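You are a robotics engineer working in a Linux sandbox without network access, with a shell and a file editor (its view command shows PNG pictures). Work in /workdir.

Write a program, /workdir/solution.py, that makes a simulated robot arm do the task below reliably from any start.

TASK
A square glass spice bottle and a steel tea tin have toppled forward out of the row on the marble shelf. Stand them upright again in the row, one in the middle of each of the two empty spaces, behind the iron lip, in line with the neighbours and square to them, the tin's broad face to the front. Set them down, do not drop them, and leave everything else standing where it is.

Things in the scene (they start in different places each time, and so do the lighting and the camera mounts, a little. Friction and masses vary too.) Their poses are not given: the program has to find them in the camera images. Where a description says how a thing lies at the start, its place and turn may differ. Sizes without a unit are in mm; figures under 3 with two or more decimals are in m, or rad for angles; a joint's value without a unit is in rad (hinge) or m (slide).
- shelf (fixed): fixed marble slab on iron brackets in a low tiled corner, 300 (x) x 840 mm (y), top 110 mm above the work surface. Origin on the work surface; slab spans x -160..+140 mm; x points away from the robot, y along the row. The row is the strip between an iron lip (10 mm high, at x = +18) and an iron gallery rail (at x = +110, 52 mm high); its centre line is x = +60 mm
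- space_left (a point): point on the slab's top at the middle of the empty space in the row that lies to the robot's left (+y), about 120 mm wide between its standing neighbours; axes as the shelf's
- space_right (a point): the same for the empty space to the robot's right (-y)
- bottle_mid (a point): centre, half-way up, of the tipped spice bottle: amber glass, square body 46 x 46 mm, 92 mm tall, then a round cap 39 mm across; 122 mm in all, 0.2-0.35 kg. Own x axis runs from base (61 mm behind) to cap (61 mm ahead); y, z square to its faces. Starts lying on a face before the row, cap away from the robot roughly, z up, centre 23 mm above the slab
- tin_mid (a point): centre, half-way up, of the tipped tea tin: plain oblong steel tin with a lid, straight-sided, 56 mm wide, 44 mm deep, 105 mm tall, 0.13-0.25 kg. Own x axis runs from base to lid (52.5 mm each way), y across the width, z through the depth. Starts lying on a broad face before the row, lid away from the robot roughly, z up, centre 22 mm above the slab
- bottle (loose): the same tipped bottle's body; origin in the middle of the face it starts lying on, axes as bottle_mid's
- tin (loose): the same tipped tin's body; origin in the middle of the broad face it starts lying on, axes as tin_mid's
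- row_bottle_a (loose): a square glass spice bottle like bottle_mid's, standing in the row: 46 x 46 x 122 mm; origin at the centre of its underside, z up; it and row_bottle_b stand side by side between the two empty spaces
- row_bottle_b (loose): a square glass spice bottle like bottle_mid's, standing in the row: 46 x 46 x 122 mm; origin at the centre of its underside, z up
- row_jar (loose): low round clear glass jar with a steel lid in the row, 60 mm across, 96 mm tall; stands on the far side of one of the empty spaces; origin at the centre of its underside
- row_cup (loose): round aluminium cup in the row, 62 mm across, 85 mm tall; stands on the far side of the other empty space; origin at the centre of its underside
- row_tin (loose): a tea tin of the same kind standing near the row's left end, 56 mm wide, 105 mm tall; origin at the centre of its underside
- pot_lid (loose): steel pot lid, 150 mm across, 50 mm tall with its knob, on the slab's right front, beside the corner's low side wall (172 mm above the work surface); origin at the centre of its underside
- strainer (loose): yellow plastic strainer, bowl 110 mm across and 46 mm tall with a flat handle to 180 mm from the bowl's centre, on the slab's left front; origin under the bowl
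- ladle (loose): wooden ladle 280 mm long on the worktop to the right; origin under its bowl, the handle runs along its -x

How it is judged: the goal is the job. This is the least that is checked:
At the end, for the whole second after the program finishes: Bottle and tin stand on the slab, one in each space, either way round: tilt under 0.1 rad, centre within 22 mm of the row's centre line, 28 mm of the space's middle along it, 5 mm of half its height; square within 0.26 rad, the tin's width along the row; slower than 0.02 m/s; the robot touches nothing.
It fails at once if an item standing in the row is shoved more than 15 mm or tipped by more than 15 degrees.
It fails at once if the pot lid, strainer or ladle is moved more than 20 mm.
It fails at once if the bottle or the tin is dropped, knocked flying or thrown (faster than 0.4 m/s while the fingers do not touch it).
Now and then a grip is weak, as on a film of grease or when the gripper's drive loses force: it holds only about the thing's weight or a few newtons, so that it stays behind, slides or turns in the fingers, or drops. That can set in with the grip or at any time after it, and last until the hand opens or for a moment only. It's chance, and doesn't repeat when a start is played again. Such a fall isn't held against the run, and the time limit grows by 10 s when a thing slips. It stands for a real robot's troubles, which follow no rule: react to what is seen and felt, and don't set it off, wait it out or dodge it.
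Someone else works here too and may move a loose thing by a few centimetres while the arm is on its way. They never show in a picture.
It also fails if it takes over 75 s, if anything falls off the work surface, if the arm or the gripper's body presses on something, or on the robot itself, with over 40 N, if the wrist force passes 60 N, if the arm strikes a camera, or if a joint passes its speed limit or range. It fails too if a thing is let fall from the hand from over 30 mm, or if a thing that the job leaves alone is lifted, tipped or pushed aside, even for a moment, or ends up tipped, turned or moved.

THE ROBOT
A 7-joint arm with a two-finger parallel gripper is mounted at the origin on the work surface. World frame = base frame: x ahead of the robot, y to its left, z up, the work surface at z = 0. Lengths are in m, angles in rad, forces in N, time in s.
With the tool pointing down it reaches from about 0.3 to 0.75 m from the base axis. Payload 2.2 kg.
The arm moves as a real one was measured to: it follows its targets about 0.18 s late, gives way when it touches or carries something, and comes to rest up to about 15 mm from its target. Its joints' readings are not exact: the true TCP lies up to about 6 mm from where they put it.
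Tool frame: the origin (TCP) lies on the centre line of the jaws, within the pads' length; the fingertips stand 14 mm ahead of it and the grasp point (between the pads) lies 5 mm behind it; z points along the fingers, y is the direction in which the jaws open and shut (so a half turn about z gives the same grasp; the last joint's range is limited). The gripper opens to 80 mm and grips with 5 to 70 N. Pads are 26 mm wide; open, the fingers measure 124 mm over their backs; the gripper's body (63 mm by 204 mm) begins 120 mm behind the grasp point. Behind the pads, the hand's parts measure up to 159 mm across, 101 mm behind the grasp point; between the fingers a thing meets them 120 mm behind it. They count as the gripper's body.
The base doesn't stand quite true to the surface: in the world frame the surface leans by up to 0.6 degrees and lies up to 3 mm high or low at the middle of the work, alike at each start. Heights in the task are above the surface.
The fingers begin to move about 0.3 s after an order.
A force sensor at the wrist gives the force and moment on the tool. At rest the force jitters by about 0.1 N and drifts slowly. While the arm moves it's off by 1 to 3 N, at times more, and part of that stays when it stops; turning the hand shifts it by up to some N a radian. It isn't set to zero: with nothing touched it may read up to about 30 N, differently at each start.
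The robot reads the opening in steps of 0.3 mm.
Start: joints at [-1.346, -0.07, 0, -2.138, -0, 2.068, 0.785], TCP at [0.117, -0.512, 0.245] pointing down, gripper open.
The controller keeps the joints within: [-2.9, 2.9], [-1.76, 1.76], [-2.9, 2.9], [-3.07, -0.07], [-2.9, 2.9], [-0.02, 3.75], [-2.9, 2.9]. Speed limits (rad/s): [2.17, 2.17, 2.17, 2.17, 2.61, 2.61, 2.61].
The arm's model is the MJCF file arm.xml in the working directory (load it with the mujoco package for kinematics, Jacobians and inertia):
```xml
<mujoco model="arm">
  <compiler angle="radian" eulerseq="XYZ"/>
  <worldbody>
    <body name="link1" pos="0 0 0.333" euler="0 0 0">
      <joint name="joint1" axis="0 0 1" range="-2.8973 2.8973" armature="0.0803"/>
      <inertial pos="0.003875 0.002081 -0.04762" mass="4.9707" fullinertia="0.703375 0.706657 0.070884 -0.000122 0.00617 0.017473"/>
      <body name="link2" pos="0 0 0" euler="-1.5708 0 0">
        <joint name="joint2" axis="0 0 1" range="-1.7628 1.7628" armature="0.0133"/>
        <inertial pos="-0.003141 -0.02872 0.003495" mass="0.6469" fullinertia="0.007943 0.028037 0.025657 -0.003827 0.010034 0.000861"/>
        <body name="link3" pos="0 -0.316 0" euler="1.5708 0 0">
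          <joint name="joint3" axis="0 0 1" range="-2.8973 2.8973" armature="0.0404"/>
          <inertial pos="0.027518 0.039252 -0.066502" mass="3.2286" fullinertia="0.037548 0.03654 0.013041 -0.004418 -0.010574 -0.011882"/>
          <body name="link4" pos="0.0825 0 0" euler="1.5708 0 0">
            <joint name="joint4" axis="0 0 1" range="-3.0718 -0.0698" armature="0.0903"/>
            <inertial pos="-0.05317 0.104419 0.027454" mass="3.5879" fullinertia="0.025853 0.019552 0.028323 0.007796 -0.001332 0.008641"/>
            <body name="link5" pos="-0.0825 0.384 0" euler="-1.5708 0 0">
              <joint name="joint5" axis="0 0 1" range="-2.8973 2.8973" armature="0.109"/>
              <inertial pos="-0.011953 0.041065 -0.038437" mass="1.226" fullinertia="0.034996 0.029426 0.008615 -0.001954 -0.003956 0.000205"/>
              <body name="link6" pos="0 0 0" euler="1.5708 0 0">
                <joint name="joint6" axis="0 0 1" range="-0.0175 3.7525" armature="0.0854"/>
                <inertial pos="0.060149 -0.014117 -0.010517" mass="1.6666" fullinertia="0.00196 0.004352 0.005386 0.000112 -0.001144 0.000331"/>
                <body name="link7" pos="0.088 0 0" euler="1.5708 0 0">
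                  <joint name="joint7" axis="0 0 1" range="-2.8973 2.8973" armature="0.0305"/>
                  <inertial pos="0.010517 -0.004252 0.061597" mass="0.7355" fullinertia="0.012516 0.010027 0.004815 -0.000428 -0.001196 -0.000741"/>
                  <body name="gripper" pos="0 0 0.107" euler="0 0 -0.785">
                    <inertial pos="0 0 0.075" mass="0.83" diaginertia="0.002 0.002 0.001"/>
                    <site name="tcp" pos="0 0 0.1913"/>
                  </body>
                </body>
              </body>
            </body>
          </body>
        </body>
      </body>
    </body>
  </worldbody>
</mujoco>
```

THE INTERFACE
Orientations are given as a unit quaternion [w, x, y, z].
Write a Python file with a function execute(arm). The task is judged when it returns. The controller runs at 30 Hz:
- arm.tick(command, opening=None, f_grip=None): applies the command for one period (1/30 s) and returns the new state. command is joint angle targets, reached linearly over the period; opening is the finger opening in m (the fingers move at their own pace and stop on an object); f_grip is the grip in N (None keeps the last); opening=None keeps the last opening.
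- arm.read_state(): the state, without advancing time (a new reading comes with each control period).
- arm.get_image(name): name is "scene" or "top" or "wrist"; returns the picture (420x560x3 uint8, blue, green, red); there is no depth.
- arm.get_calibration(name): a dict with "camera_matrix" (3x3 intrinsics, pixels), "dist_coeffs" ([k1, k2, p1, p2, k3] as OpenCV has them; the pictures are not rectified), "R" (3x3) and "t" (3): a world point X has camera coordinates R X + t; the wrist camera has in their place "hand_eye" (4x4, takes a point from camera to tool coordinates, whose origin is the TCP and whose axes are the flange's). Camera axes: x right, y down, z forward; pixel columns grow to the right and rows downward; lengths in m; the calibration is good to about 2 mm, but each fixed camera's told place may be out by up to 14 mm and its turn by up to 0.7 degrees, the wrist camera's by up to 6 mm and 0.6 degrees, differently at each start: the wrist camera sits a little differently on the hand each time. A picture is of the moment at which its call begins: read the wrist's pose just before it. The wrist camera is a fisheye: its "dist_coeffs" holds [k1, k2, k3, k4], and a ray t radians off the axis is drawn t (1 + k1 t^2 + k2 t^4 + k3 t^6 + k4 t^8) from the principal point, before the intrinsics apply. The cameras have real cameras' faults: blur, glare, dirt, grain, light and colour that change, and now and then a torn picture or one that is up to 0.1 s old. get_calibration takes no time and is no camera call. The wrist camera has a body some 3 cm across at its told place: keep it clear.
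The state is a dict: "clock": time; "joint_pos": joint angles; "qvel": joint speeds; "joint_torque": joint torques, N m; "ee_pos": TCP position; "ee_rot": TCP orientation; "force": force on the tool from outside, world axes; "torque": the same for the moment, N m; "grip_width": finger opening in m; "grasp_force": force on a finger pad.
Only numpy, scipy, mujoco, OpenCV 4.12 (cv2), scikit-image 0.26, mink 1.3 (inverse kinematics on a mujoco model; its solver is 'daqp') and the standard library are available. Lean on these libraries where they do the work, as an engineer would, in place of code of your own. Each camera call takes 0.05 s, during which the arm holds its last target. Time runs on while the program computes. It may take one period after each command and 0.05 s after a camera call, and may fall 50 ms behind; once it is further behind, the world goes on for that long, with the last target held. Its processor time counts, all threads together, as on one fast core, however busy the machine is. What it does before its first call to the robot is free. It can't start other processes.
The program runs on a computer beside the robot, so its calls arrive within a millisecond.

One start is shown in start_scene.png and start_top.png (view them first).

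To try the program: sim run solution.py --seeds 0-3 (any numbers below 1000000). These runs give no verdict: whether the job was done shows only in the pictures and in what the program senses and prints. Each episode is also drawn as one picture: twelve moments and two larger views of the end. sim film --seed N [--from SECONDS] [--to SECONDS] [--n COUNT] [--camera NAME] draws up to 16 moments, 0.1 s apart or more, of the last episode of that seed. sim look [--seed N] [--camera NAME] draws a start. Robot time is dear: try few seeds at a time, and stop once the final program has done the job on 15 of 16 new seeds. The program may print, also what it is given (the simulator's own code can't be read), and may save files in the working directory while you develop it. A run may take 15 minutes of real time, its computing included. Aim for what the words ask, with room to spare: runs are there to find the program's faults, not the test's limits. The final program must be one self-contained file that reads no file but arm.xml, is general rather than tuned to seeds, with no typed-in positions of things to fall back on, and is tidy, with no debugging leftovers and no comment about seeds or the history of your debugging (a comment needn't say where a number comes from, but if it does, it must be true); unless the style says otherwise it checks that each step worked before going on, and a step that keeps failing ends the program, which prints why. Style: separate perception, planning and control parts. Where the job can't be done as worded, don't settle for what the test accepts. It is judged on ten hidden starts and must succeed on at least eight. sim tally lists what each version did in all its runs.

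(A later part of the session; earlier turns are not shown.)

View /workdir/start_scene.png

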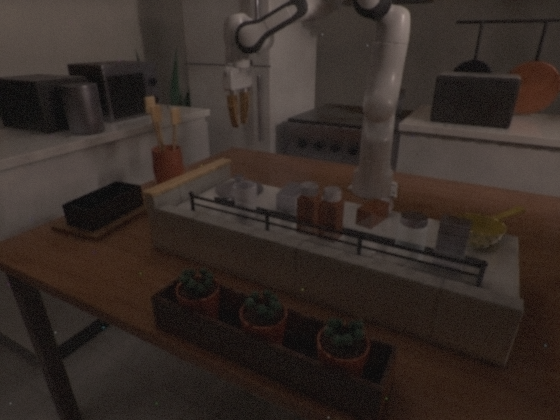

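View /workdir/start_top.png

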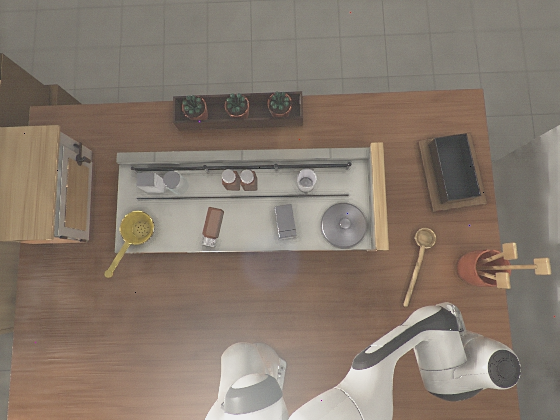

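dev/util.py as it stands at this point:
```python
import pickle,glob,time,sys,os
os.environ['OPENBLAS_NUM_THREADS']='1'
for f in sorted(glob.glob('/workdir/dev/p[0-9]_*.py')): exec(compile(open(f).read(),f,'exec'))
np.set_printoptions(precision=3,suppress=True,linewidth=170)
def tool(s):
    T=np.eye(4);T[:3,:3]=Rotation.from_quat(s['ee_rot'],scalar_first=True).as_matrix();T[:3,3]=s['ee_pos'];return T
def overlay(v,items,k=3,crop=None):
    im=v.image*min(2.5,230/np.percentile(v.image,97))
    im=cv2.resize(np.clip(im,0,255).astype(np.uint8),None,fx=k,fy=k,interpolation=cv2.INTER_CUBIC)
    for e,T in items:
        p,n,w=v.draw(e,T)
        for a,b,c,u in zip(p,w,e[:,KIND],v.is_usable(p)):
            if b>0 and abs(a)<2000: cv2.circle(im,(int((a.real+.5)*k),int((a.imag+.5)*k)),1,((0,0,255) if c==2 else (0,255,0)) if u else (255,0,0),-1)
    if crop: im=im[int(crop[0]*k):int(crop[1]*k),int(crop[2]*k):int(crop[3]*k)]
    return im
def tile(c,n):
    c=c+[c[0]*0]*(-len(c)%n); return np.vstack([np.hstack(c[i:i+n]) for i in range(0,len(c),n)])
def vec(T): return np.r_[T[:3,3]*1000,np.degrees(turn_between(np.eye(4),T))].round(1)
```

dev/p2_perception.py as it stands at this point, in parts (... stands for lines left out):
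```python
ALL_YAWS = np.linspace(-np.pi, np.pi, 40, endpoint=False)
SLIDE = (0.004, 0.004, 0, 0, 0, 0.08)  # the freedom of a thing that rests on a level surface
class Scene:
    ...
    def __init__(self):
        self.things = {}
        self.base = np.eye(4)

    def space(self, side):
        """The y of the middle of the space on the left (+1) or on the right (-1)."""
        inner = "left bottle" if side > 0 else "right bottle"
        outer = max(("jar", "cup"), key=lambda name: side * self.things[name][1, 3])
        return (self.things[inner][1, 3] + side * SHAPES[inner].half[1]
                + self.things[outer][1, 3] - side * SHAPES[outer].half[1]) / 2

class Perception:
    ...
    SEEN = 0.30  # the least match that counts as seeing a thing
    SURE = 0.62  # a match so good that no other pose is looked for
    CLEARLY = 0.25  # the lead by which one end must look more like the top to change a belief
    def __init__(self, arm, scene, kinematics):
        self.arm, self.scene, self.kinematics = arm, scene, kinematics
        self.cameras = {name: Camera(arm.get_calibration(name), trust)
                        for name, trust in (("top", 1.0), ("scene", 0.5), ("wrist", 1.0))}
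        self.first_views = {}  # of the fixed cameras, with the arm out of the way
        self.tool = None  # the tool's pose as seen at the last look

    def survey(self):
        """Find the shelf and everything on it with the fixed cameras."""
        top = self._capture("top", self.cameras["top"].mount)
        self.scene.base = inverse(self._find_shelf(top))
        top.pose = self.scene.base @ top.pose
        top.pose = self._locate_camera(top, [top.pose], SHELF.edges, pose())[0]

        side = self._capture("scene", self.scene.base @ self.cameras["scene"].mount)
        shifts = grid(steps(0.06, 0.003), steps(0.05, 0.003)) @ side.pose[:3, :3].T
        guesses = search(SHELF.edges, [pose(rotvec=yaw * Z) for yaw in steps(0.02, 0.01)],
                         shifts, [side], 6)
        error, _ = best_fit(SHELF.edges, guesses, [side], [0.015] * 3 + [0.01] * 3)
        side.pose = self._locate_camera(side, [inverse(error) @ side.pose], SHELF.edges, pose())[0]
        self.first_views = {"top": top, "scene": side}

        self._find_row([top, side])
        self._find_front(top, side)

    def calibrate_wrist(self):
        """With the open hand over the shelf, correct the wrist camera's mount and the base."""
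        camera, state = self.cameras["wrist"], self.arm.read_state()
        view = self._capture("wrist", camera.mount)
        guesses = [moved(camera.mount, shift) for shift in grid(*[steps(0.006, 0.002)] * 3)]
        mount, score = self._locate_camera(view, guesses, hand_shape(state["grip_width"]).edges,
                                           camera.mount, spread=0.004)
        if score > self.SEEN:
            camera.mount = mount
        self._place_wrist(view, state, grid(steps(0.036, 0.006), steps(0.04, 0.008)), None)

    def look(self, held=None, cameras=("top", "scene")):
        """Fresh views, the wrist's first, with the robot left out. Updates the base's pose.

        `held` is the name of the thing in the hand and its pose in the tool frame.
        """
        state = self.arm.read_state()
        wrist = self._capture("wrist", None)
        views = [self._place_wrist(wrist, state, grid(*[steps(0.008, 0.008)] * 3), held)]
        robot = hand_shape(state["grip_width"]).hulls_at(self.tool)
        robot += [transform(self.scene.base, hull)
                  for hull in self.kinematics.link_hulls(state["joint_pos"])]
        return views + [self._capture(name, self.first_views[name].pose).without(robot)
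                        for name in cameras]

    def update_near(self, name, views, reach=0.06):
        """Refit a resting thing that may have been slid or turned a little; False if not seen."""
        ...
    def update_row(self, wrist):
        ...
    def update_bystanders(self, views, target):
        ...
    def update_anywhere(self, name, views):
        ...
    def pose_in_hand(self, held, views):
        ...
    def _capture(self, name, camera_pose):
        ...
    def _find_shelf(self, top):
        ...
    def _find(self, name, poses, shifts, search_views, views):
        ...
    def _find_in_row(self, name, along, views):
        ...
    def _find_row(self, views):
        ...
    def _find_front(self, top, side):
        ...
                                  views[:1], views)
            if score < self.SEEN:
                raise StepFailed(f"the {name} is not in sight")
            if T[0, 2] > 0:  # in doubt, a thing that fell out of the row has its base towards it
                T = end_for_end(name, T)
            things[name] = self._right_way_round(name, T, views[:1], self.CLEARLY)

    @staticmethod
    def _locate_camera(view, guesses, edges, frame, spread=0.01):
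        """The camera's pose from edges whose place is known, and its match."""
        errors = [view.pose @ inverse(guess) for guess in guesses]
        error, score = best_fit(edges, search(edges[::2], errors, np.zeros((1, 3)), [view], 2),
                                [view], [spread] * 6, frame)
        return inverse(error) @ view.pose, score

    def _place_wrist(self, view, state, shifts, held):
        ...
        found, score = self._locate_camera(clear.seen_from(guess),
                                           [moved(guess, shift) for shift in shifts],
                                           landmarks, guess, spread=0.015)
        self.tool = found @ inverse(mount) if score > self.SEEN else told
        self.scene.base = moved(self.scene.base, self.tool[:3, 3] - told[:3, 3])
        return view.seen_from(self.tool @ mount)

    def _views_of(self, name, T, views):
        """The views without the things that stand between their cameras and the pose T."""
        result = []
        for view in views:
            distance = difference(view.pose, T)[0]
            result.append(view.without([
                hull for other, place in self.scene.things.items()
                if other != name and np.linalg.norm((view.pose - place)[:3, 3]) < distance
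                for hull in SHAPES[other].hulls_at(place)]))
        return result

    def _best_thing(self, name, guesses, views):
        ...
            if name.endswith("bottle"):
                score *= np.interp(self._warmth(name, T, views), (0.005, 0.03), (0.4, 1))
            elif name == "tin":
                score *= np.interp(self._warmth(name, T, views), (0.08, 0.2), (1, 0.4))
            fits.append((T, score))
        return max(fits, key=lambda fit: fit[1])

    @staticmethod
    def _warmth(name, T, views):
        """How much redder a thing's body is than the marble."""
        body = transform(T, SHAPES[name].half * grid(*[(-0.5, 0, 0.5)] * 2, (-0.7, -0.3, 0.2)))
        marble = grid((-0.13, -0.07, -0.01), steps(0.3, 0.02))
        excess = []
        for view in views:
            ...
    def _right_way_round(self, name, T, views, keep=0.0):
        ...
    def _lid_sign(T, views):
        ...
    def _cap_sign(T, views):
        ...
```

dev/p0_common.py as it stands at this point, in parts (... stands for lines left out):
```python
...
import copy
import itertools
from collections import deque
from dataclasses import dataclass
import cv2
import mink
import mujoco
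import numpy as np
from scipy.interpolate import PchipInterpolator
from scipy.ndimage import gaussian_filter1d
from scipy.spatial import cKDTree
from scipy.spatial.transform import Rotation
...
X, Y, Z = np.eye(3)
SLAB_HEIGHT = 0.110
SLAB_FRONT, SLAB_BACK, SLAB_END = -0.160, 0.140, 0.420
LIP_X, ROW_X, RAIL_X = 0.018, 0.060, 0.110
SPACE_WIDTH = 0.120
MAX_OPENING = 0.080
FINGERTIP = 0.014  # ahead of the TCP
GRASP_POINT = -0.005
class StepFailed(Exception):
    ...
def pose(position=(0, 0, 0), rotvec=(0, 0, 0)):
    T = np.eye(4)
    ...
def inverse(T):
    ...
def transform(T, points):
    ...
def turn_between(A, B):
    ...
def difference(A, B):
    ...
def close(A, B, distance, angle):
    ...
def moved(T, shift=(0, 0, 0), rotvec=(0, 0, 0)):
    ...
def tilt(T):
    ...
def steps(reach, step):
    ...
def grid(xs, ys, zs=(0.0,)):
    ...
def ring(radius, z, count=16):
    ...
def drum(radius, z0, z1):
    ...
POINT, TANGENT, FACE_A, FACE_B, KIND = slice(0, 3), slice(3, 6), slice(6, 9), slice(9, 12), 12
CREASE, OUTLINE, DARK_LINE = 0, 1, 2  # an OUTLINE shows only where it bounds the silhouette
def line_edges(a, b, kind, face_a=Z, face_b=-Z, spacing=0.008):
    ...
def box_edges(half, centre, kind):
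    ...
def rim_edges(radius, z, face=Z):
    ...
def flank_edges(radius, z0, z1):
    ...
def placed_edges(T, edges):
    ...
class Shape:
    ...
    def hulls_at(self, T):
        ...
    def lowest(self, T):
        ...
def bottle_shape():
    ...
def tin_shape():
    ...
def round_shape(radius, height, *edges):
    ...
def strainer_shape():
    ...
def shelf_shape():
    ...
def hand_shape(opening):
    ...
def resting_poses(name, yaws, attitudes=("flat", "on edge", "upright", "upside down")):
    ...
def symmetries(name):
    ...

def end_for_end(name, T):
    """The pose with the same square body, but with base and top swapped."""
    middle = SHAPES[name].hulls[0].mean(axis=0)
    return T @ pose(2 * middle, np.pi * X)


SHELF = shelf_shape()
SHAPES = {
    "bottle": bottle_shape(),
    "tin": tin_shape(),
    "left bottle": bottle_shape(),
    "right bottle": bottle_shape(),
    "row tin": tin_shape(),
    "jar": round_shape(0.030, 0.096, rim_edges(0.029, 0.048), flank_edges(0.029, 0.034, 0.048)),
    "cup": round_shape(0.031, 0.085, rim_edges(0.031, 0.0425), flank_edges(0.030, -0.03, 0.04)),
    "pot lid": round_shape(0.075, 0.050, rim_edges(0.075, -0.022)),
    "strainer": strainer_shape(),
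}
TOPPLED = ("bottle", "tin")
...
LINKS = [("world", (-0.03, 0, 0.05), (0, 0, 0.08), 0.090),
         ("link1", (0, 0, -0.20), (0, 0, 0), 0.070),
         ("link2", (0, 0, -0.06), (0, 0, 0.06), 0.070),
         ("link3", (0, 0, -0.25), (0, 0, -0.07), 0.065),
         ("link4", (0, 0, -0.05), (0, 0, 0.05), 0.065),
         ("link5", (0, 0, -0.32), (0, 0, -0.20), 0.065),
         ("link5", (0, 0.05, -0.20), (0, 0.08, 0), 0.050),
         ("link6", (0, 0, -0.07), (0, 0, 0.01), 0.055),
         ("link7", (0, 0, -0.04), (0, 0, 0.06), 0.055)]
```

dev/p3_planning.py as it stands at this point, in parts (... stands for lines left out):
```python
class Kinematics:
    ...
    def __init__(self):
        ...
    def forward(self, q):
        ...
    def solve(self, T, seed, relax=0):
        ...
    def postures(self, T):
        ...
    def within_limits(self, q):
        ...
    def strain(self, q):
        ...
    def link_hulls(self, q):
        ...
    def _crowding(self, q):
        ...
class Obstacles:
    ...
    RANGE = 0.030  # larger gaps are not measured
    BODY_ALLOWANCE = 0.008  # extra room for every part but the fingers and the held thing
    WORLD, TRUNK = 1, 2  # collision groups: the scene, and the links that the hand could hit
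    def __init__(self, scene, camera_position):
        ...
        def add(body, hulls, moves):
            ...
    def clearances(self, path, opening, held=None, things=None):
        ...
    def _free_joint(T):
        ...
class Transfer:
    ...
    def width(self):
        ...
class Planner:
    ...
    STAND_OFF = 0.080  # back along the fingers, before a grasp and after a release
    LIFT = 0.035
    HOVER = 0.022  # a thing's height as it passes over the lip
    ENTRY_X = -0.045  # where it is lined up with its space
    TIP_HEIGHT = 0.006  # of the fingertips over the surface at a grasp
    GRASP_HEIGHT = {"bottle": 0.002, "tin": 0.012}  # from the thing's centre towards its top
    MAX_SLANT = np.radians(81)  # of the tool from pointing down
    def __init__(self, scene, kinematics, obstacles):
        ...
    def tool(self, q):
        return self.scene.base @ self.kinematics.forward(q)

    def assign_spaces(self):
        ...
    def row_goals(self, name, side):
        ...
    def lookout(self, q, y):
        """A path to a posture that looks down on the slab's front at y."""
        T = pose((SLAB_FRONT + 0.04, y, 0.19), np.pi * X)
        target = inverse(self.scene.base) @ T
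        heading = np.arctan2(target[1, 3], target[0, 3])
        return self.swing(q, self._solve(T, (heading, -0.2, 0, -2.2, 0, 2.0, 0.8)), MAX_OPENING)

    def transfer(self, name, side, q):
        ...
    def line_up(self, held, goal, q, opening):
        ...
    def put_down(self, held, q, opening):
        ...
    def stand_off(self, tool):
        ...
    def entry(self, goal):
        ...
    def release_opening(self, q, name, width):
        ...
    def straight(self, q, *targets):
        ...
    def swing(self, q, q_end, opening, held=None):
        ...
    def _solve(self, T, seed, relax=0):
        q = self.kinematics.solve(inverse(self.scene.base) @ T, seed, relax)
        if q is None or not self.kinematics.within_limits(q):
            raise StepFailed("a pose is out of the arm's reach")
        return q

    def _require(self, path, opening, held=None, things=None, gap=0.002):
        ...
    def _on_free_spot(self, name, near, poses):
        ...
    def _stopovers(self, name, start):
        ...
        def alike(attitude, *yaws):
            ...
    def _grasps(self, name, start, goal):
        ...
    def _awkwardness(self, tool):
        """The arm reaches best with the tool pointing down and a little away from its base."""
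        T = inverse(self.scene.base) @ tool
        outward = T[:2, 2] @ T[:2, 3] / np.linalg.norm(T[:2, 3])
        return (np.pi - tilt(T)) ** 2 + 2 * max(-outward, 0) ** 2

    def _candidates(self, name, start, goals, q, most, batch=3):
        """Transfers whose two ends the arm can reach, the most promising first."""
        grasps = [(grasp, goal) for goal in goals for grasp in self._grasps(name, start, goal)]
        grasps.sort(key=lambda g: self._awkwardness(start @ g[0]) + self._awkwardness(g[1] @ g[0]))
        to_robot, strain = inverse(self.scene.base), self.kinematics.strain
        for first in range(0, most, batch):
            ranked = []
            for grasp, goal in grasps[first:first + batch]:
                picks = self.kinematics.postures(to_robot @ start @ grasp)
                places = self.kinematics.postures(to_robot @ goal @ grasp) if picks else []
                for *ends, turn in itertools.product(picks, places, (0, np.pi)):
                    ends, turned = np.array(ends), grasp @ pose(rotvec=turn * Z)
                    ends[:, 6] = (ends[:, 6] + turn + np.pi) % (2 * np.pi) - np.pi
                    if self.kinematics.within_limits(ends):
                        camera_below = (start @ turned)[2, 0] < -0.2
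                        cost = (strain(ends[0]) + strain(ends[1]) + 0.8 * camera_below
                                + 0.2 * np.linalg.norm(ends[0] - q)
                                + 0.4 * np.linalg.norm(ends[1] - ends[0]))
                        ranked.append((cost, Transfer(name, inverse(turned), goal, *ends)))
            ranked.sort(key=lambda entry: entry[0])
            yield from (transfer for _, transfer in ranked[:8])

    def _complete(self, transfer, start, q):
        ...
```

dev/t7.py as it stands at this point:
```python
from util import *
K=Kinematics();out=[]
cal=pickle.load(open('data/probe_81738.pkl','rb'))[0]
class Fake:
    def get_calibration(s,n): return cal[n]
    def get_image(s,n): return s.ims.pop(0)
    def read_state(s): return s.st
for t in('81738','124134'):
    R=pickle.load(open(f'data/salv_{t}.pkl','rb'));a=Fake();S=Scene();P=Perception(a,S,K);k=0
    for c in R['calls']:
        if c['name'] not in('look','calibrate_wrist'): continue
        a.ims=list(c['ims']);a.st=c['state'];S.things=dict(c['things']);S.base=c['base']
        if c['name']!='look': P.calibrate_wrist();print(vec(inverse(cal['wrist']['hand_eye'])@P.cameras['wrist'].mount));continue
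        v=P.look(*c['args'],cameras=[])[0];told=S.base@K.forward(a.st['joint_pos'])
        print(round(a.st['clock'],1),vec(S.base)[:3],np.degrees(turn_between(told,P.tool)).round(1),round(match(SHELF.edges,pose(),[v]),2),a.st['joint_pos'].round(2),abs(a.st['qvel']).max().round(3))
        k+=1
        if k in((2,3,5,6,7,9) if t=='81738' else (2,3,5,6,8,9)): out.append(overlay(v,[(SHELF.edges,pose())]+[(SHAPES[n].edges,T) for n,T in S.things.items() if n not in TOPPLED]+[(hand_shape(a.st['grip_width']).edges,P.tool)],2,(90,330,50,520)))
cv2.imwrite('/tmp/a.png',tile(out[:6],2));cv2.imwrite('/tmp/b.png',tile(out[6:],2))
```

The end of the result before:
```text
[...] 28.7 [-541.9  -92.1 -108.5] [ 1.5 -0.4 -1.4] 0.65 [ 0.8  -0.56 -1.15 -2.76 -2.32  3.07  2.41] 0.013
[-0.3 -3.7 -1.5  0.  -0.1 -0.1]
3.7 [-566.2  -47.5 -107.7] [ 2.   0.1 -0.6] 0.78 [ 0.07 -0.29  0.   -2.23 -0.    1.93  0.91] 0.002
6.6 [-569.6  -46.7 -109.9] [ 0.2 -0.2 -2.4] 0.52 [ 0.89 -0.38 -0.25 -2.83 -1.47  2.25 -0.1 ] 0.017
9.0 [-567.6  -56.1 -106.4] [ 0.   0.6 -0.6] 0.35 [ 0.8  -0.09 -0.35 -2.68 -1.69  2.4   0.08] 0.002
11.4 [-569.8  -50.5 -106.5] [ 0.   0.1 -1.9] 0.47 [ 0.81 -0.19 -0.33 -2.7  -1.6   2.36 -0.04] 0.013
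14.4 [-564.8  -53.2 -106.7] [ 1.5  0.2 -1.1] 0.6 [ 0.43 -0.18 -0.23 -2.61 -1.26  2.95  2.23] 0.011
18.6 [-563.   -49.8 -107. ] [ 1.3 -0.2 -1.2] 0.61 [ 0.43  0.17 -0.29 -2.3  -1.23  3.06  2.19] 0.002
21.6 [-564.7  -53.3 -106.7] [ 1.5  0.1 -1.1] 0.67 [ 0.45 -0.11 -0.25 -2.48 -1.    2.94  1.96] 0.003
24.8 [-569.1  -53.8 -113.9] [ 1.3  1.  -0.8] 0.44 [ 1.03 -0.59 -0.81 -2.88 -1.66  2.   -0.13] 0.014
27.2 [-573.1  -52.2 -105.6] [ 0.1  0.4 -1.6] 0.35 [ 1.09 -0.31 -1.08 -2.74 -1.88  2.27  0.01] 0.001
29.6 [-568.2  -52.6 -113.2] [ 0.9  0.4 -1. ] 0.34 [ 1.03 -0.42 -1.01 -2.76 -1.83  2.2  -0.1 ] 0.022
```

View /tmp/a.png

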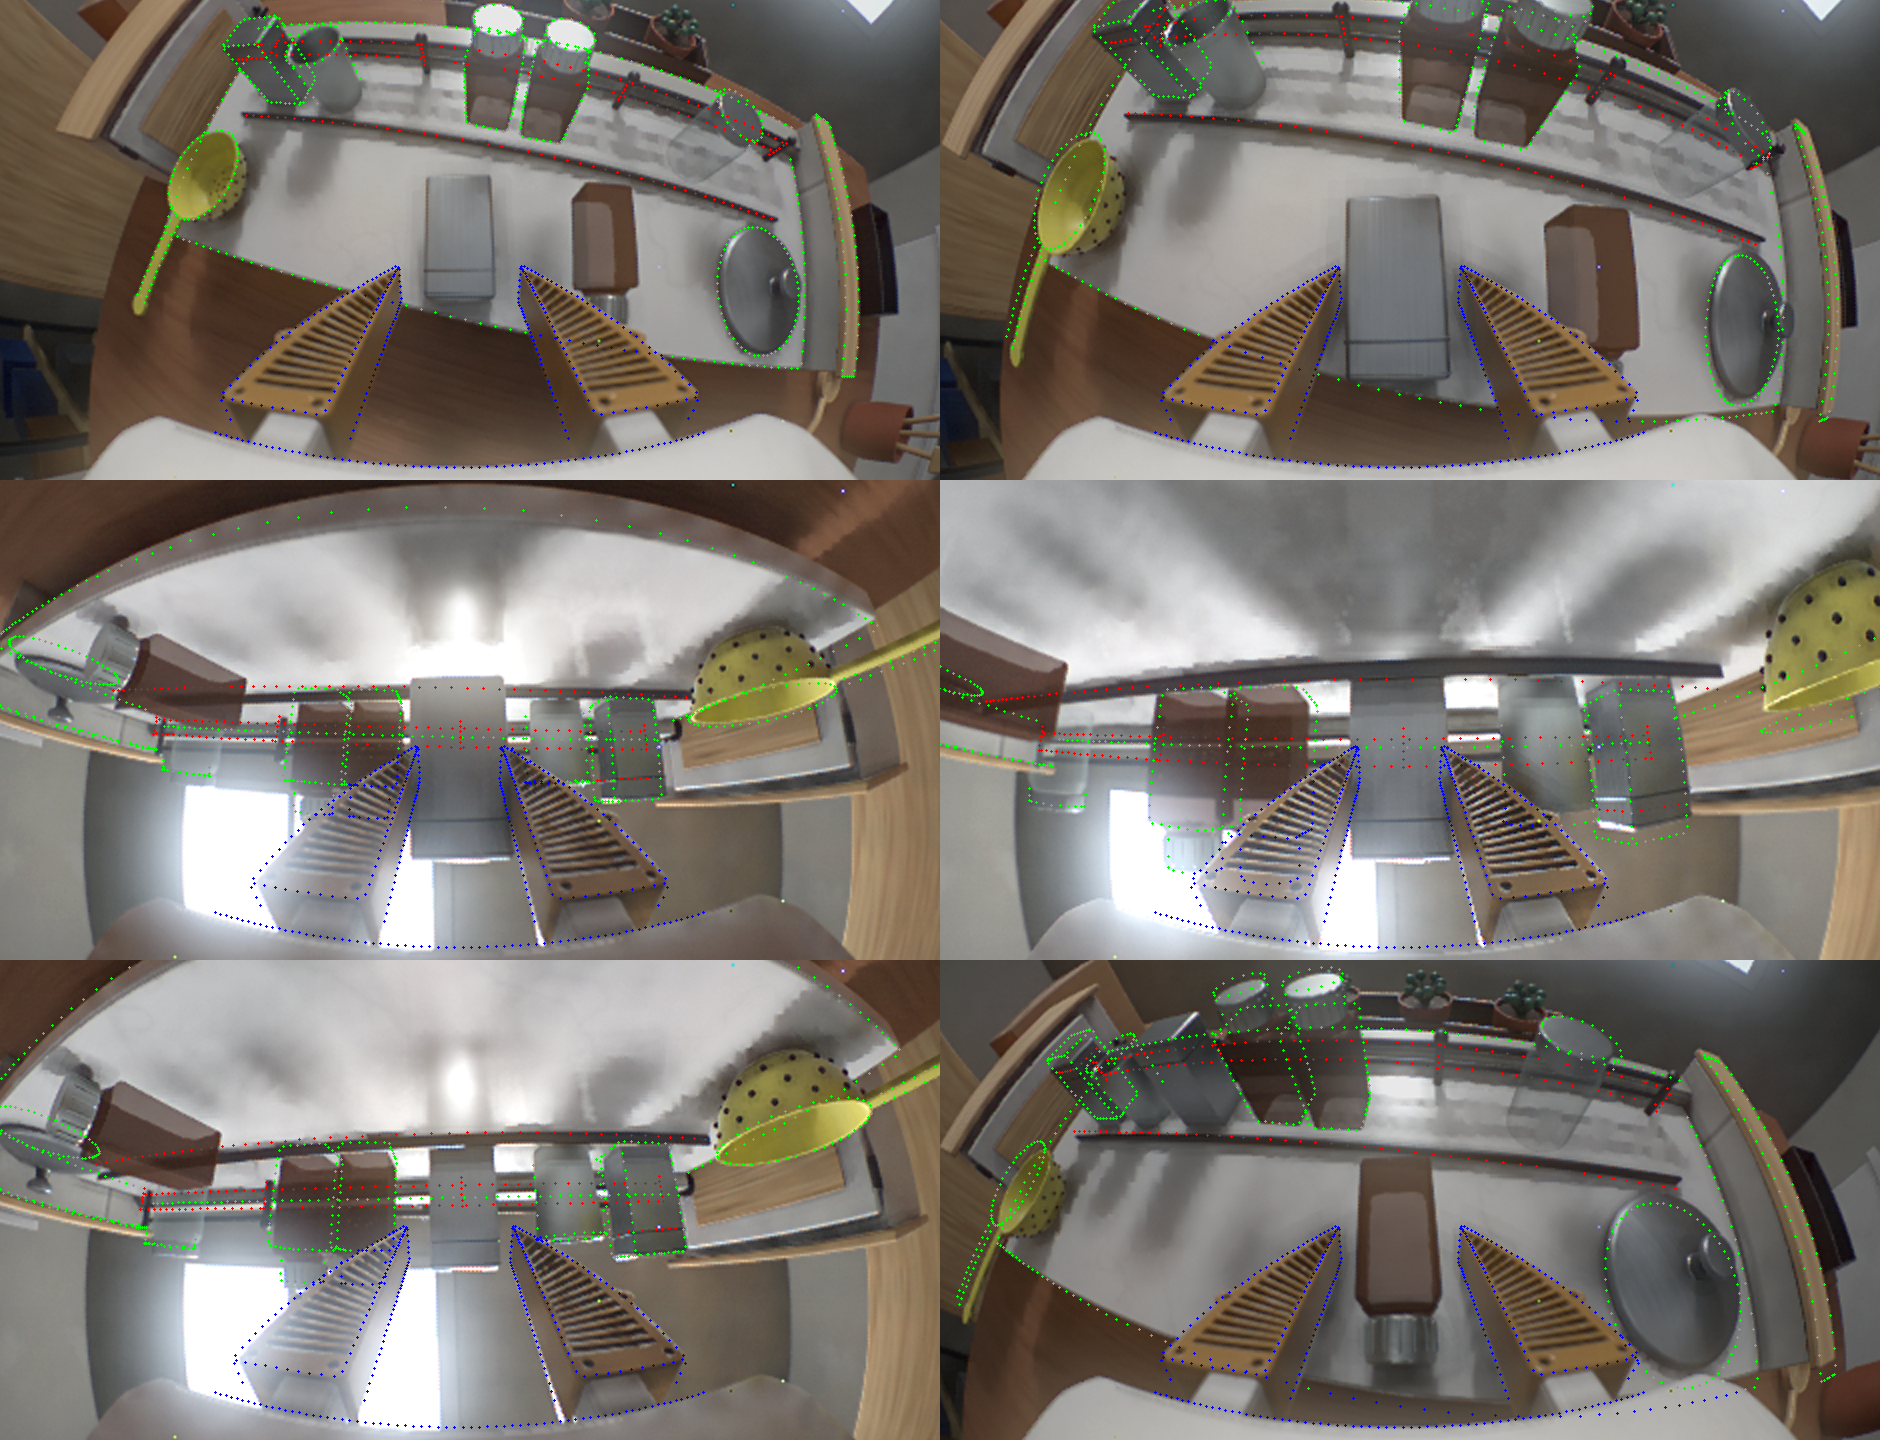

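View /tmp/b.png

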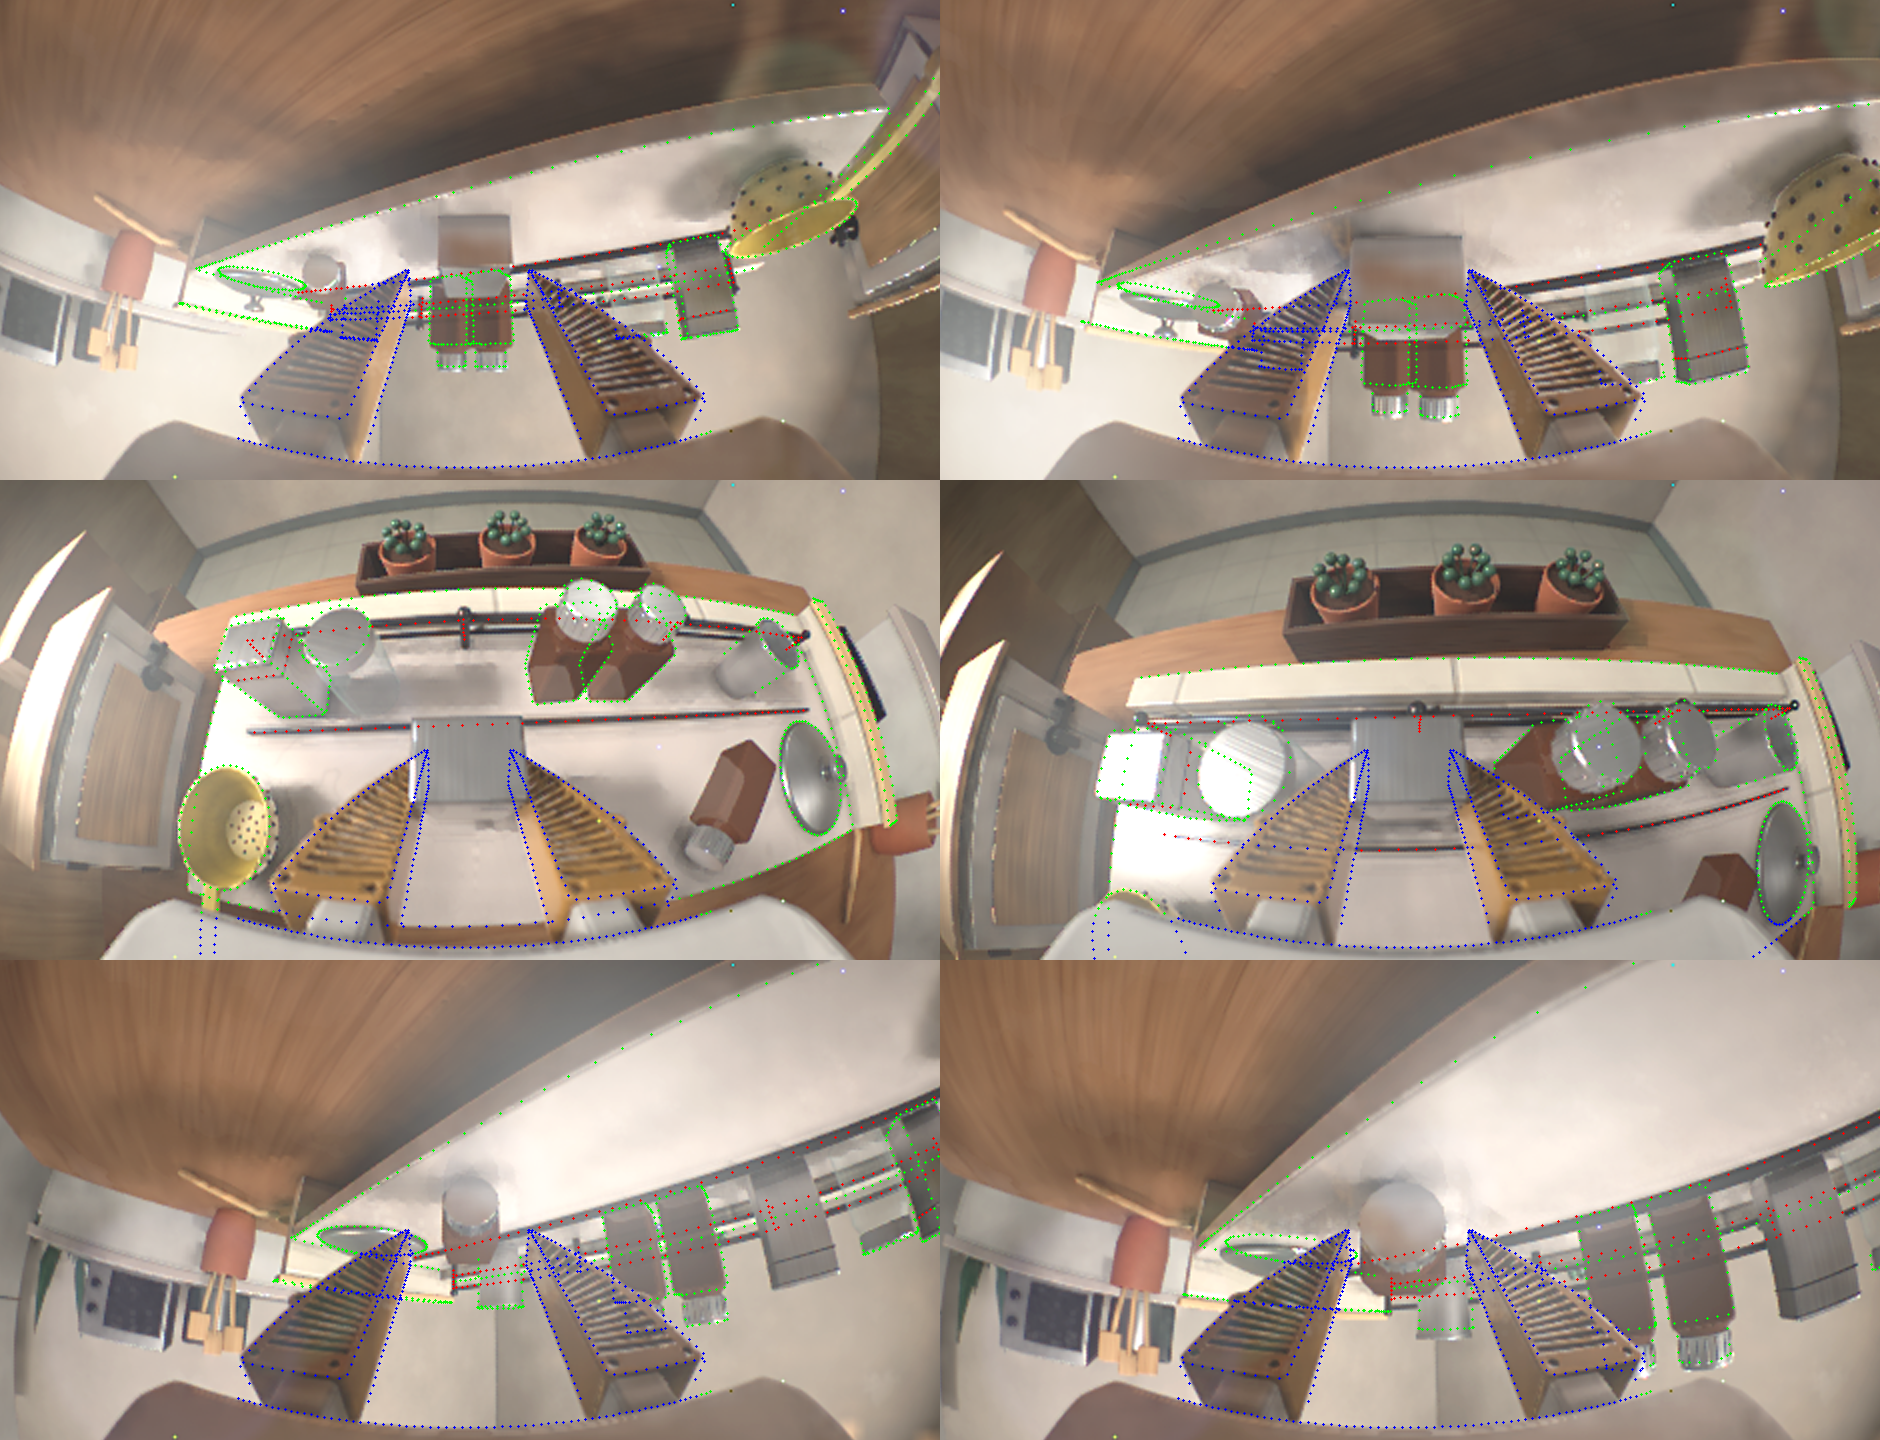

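```bash
cd /workdir; python3 - <<'E'
s=open('dev/p2_perception.py').read()
s=s.replace('''        self.base = np.eye(4)
''','''        self.base = np.eye(4)
        self.skew = np.zeros(3)  # how the tool is turned from what the joints' readings say

    def from_robot(self, tool):
        return moved(self.base @ tool, rotvec=self.skew)

    def to_robot(self, tool):
        return inverse(self.base) @ moved(tool, rotvec=-self.skew)
''')
a=s.index('    def calibrate_wrist');b=s.index('    def look')
s=s[:a]+'''    def calibrate_wrist(self):
        """With the open hand over the shelf, correct the wrist camera's mount and the base."""
        camera, state = self.cameras["wrist"], self.arm.read_state()
        view = self._capture("wrist", camera.mount)
        views, fingers = [view, self.first_wrist_view], hand_shape(state["grip_width"]).edges
        errors = search(fingers, [pose(shift) for shift in grid(*[steps(0.006, 0.002)] * 3)],
                        np.zeros((1, 3)), views, 1)
        error, score = best_fit(fingers, errors, views, [0.004] * 6, camera.mount)
        if score > self.SEEN:
            camera.mount = inverse(error) @ camera.mount

        told = self.kinematics.forward(state["joint_pos"])
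        guesses = [moved(self.scene.from_robot(told), shift)
                   for shift in grid(steps(0.042, 0.006), steps(0.048, 0.008))]
        tool, score = self._locate_tool(self._without_hand(view, state), guesses, 0.02)
        if score < self.SEEN:
            raise StepFailed("the wrist camera does not see the shelf")
        turn = turn_between(self.scene.base @ told, tool)
        self.scene.skew = turn * (1, 1, 0)
        self.scene.base = moved(tool, rotvec=-self.scene.skew) @ inverse(told)

'''+s[b:]
s=s.replace('''        wrist = self._capture("wrist", None)
        views = [self._place_wrist(wrist, state, grid(*[steps(0.008, 0.008)] * 3), held)]
''','''        wrist = self._without_hand(self._capture("wrist", None), state)
        self._track_tool(wrist.without(SHAPES[held[0]].hulls_at(held[1]), 3) if held else wrist,
                         self.kinematics.forward(state["joint_pos"]), held)
        views = [wrist.seen_from(self.tool @ wrist.camera.mount)]
''')
a=s.index('    @staticmethod\n    def _locate_camera');b=s.index('    def _views_of')
s=s[:a]+'''    def _without_hand(self, view, state):
        """A wrist view, posed in the tool frame, without the fingers and the gripper's body."""
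        hand = hand_shape(state["grip_width"])
        view = view.seen_from(view.camera.mount).without(hand.hulls[:2])
        view.usable[int(view.pixels(hand.edges[:1, POINT])[0].imag):] = 0
        return view

    def _landmarks(self, view, held):
        """The edges of the shelf and of the things that stay, as far as nothing hides them."""
        things = {name: T for name, T in self.scene.things.items() if not held or name != held[0]}
        edges = np.vstack([SHELF_CLOSE_UP] + [placed_edges(T, SHAPES[name].edges)
                                              for name, T in things.items() if name not in TOPPLED])
        edges = edges[view.draw(edges, pose())[2] > 0]
        pixels = view.pixels(edges[:, POINT])
        depths = np.linalg.norm(edges[:, POINT] - view.pose[:3, 3], axis=1)
        shown = view.is_usable(pixels) > 0
        for name, T in things.items():
            own = np.all(abs(transform(inverse(T), edges[:, POINT])) < SHAPES[name].half + 1e-3, 1)
            shown &= (own | (depths < difference(view.pose, T)[0])
                      | (view.without(SHAPES[name].hulls_at(T), 0).is_usable(pixels) > 0))
        return edges[shown]

    def _locate_tool(self, view, guesses, spread, held=None):
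        """The tool's pose that best explains a wrist view, and its match."""
        middle = guesses[len(guesses) // 2]
        view = view.seen_from(middle @ view.camera.mount)
        edges = self._landmarks(view, held)
        errors = search(edges[::2], [middle @ inverse(guess) for guess in guesses],
                        np.zeros((1, 3)), [view], 2)
        error, score = best_fit(edges, [pose(), *errors], [view], [spread] * 3 + [0.015] * 3, middle)
        error, score = best_fit(edges, [error], [view], [spread] * 3 + [0.015] * 3, middle)
        return inverse(error) @ middle, score

    def _track_tool(self, view, told, held):
        """Correct the tool's pose as the joints tell it, the more the clearer the view is."""
        expected = self.scene.from_robot(told)
        guesses = [moved(expected, rotvec=turn) for turn in grid(*[steps(0.012, 0.012)] * 3)]
        seen, score = self._locate_tool(view, guesses, 0.003, held)
        share = np.interp(score, (self.SEEN, self.SURE), (0, 0.8))
        self.scene.base = moved(self.scene.base, share * (seen - expected)[:3, 3])
        self.scene.skew = self.scene.skew + 0.5 * share * turn_between(expected, seen)
        self.tool = seen if score > self.SEEN else expected

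'''+s[b:]
s=s.replace("top.pose = self._locate_camera(top, [top.pose], SHELF.edges, pose())[0]","top.pose = inverse(refine(SHELF.edges, pose(), [top], [0.01] * 6)) @ top.pose")
s=s.replace("side.pose = self._locate_camera(side, [inverse(error) @ side.pose], SHELF.edges, pose())[0]","side.pose = inverse(refine(SHELF.edges, error, [side], [0.01] * 6)) @ side.pose")
s=s.replace('''"scene": side}
''','''"scene": side}
        self.first_wrist_view = self._capture("wrist", self.cameras["wrist"].mount)
''')
s=s.replace('''        self.tool = None''','''        self.first_wrist_view = None
        self.tool = None''')
open('dev/p2_perception.py','w').write(s)
s=open('dev/p0_common.py').read()
s=s.replace('''SHELF = shelf_shape()
''','''SHELF = shelf_shape()
# From close by the lip is a band with two edges, and the slab's lower front edge shows.
SHELF_CLOSE_UP = np.vstack([
    SHELF.edges[SHELF.edges[:, 0] != LIP_X],
    box_edges(np.array([0.0015, 0.35, 0.005]), (LIP_X, 0, 0.005), OUTLINE)[::2],
    line_edges((SLAB_FRONT, -SLAB_END, -0.02), (SLAB_FRONT, SLAB_END, -0.02), CREASE, -X, -X, 0.02)])
''')
open('dev/p0_common.py','w').write(s)
s=open('dev/p3_planning.py').read()
s=s.replace("return self.scene.base @ self.kinematics.forward(q)","return self.scene.from_robot(self.kinematics.forward(q))")
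s=s.replace("inverse(self.scene.base) @ T","self.scene.to_robot(T)").replace("inverse(self.scene.base) @ tool","self.scene.to_robot(tool)")
s=s.replace("to_robot, strain = inverse(self.scene.base),","to_robot, strain = self.scene.to_robot,").replace("to_robot @ start @ grasp","to_robot(start @ grasp)").replace("to_robot @ goal @ grasp","to_robot(goal @ grasp)")
open('dev/p3_planning.py','w').write(s)
E
cat > dev/t7.py <<'E'
from util import *
K=Kinematics();out=[];V=[];TH=[]
cal=pickle.load(open('data/probe_81738.pkl','rb'))[0]
class Fake:
    def get_calibration(s,n): return cal[n]
    def get_image(s,n): return s.ims.pop(0)
    def read_state(s): return s.st
f=Perception._locate_tool
def g(s,*a): r=f(s,*a);s.sc=r[1];return r
Perception._locate_tool=g
for t,w in(('81738',pickle.load(open('data/probe_81738.pkl','rb'))[1][6][2]),('124134',cv2.imread('pics/look_14.png'))):
    R=pickle.load(open(f'data/salv_{t}.pkl','rb'));a=Fake();S=Scene();P=Perception(a,S,K);k=0;M=P.cameras['wrist'].mount
    P.first_wrist_view=View(P.cameras['wrist'],[w]*3,M)
    for c in R['calls']:
        if c['name'] not in('look','calibrate_wrist'): continue
        a.ims=list(c['ims']);a.st=c['state'];S.things=dict(c['things'])
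        if c['name']!='look': S.base=c['base'];P.calibrate_wrist();B=S.base;print(vec(inverse(M)@P.cameras['wrist'].mount));continue
        t0=time.process_time();v=P.look(*c['args'],cameras=[])[0];told=B@K.forward(a.st['joint_pos']);t0=time.process_time()-t0
        e=hand_shape(a.st['grip_width']).edges;hv=View(v.camera,c['ims'][:3],M);er,sc=best_fit(e,search(e,[pose(x) for x in grid(*[steps(.006,.002)]*3)],np.zeros((1,3)),[hv],1),[hv],[.004]*6,M)
        print(round(a.st['clock'],1),((P.tool-told)[:3,3]*1000).round(1),np.degrees(turn_between(told,P.tool)).round(1),round(P.sc,2),round(t0,2),'hand',vec(er)[:3],round(sc,2))
        k+=1;V.append(v);TH.append(S.things)
        if k in((3,5,6,9) if t=='81738' else (3,9)): out.append(overlay(v,[(P._landmarks(v,(c['args'] or [None])[0]),pose())]+[(e,P.tool)],2,(90,330,50,520)))
cv2.imwrite('/tmp/a.png',tile(out,2))
def scan(n,f,xs): print(n,' '.join(f'{x*1000:.0f}:{match(f(x),pose(),V):.2f}' for x in xs))
scan('rail',lambda z:line_edges((.11,-.35,z),(.11,.35,z),2),np.arange(.016,.056,.002))
scan('slab',lambda z:line_edges((-.16,-.35,z),(-.16,.35,z),0,-X,-X),np.arange(-.03,.004,.002))
E
python3 dev/t7.py
```

View /tmp/a.png

```text
[ 5.4 -2.7 -0.3 -0.   0.1  0.1]
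3.8 [-0.1 -0.4  0. ] [1.7 0.2 0. ] 0.72 0.08 hand [-0.7 -5.6 -1.5] 0.73
6.6 [ 0.8 -5.4 -2.1] [ 1.4  0.6 -0.3] 0.78 0.09 hand [-3.4 -5.3  0.1] 0.74
8.9 [ 3.4 -6.  -0.5] [ 1.3  0.  -0.7] 0.74 0.07 hand [-3.  -5.1 -0.1] 0.74
11.3 [ 2.6 -5.9 -0.4] [ 1.4  0.4 -0.6] 0.76 0.08 hand [-3.3 -5.3  0.1] 0.69
14.1 [ 3.4 -7.2 -2.7] [ 1.5  0.8 -0.5] 0.64 0.07 hand [-2.  -6.3 -1.5] 0.6
18.0 [ 0.5 -5.9 -1.1] [ 1.7  0.5 -0.5] 0.72 0.07 hand [-2.6 -5.8 -1.5] 0.59
21.0 [ 2.2 -6.8 -2.2] [ 1.6  0.6 -0.4] 0.65 0.08 hand [-1.7 -6.4 -1.7] 0.66
24.1 [ 5.6 -6.3  0.5] [ 1.7 -0.3 -0.5] 0.75 0.08 hand [-3.2 -5.2  0. ] 0.76
26.4 [ 4.3 -5.5 -2.1] [ 1.7  0.1 -0.5] 0.74 0.07 hand [-2.  -4.5 -1.1] 0.77
28.7 [ 4.7 -5.6 -0.9] [ 1.7 -0.1 -0.5] 0.76 0.08 hand [-1.9 -5.4 -0.9] 0.74
[ 1.1 -4.8 -2.6 -0.1 -0.2 -0.1]
3.7 [-0.1 -0.  -0.1] [2.  0.2 0. ] 0.74 0.08 hand [-4.   0.5  0.4] 0.69
6.6 [-1.7 -9.3  0.6] [ 1.4  1.8 -0.5] 0.65 0.07 hand [-4.1  0.1  0.3] 0.75
9.0 [ 3.1 -6.7 -2.7] [ 1.3  0.5 -0.6] 0.65 0.07 hand [-4.2 -0.1  0.3] 0.74
11.4 [ 2.9 -6.4 -3.8] [ 1.3  0.4 -0.7] 0.71 0.06 hand [-3.8  0.   0. ] 0.67
14.4 [ 0.8 -5.3  0.8] [ 1.4  0.2 -0.6] 0.69 0.08 hand [-2.1 -0.5 -3.6] 0.63
18.6 [ 2.3 -3.9  0.5] [ 1.4 -0.1 -0.6] 0.63 0.07 hand [-2.6 -0.6 -3. ] 0.66
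21.6 [ 0.8 -5.   0.2] [ 1.5  0.  -0.6] 0.67 0.08 hand [-2.9 -0.5 -2.8] 0.74
24.8 [-0.9 -6.7 -4.3] [ 1.3  1.5 -0.6] 0.7 0.07 hand [-3.6 -0.3 -0.1] 0.71
27.2 [ 0.7 -6.9 -5.1] [ 1.5  0.7 -0.7] 0.66 0.08 hand [-3.5 -0.4 -0.3] 0.71
29.6 [ 0.1 -7.1 -5.1] [ 1.5  1.1 -0.6] 0.66 0.05 hand [-3.4 -0.3 -0.4] 0.69
rail 16:0.04 18:0.07 20:0.20 22:0.38 24:0.40 26:0.32 28:0.16 30:0.10 32:0.08 34:0.07 36:0.06 38:0.06 40:0.10 42:0.25 44:0.34 46:0.35 48:0.29 50:0.17 52:0.11 54:0.08
slab -30:0.06 -28:0.07 -26:0.11 -24:0.32 -22:0.81 -20:0.83 -18:0.52 -16:0.20 -14:0.10 -12:0.10 -10:0.11 -8:0.11 -6:0.12 -4:0.17 -2:0.41 0:0.63 2:0.48
```

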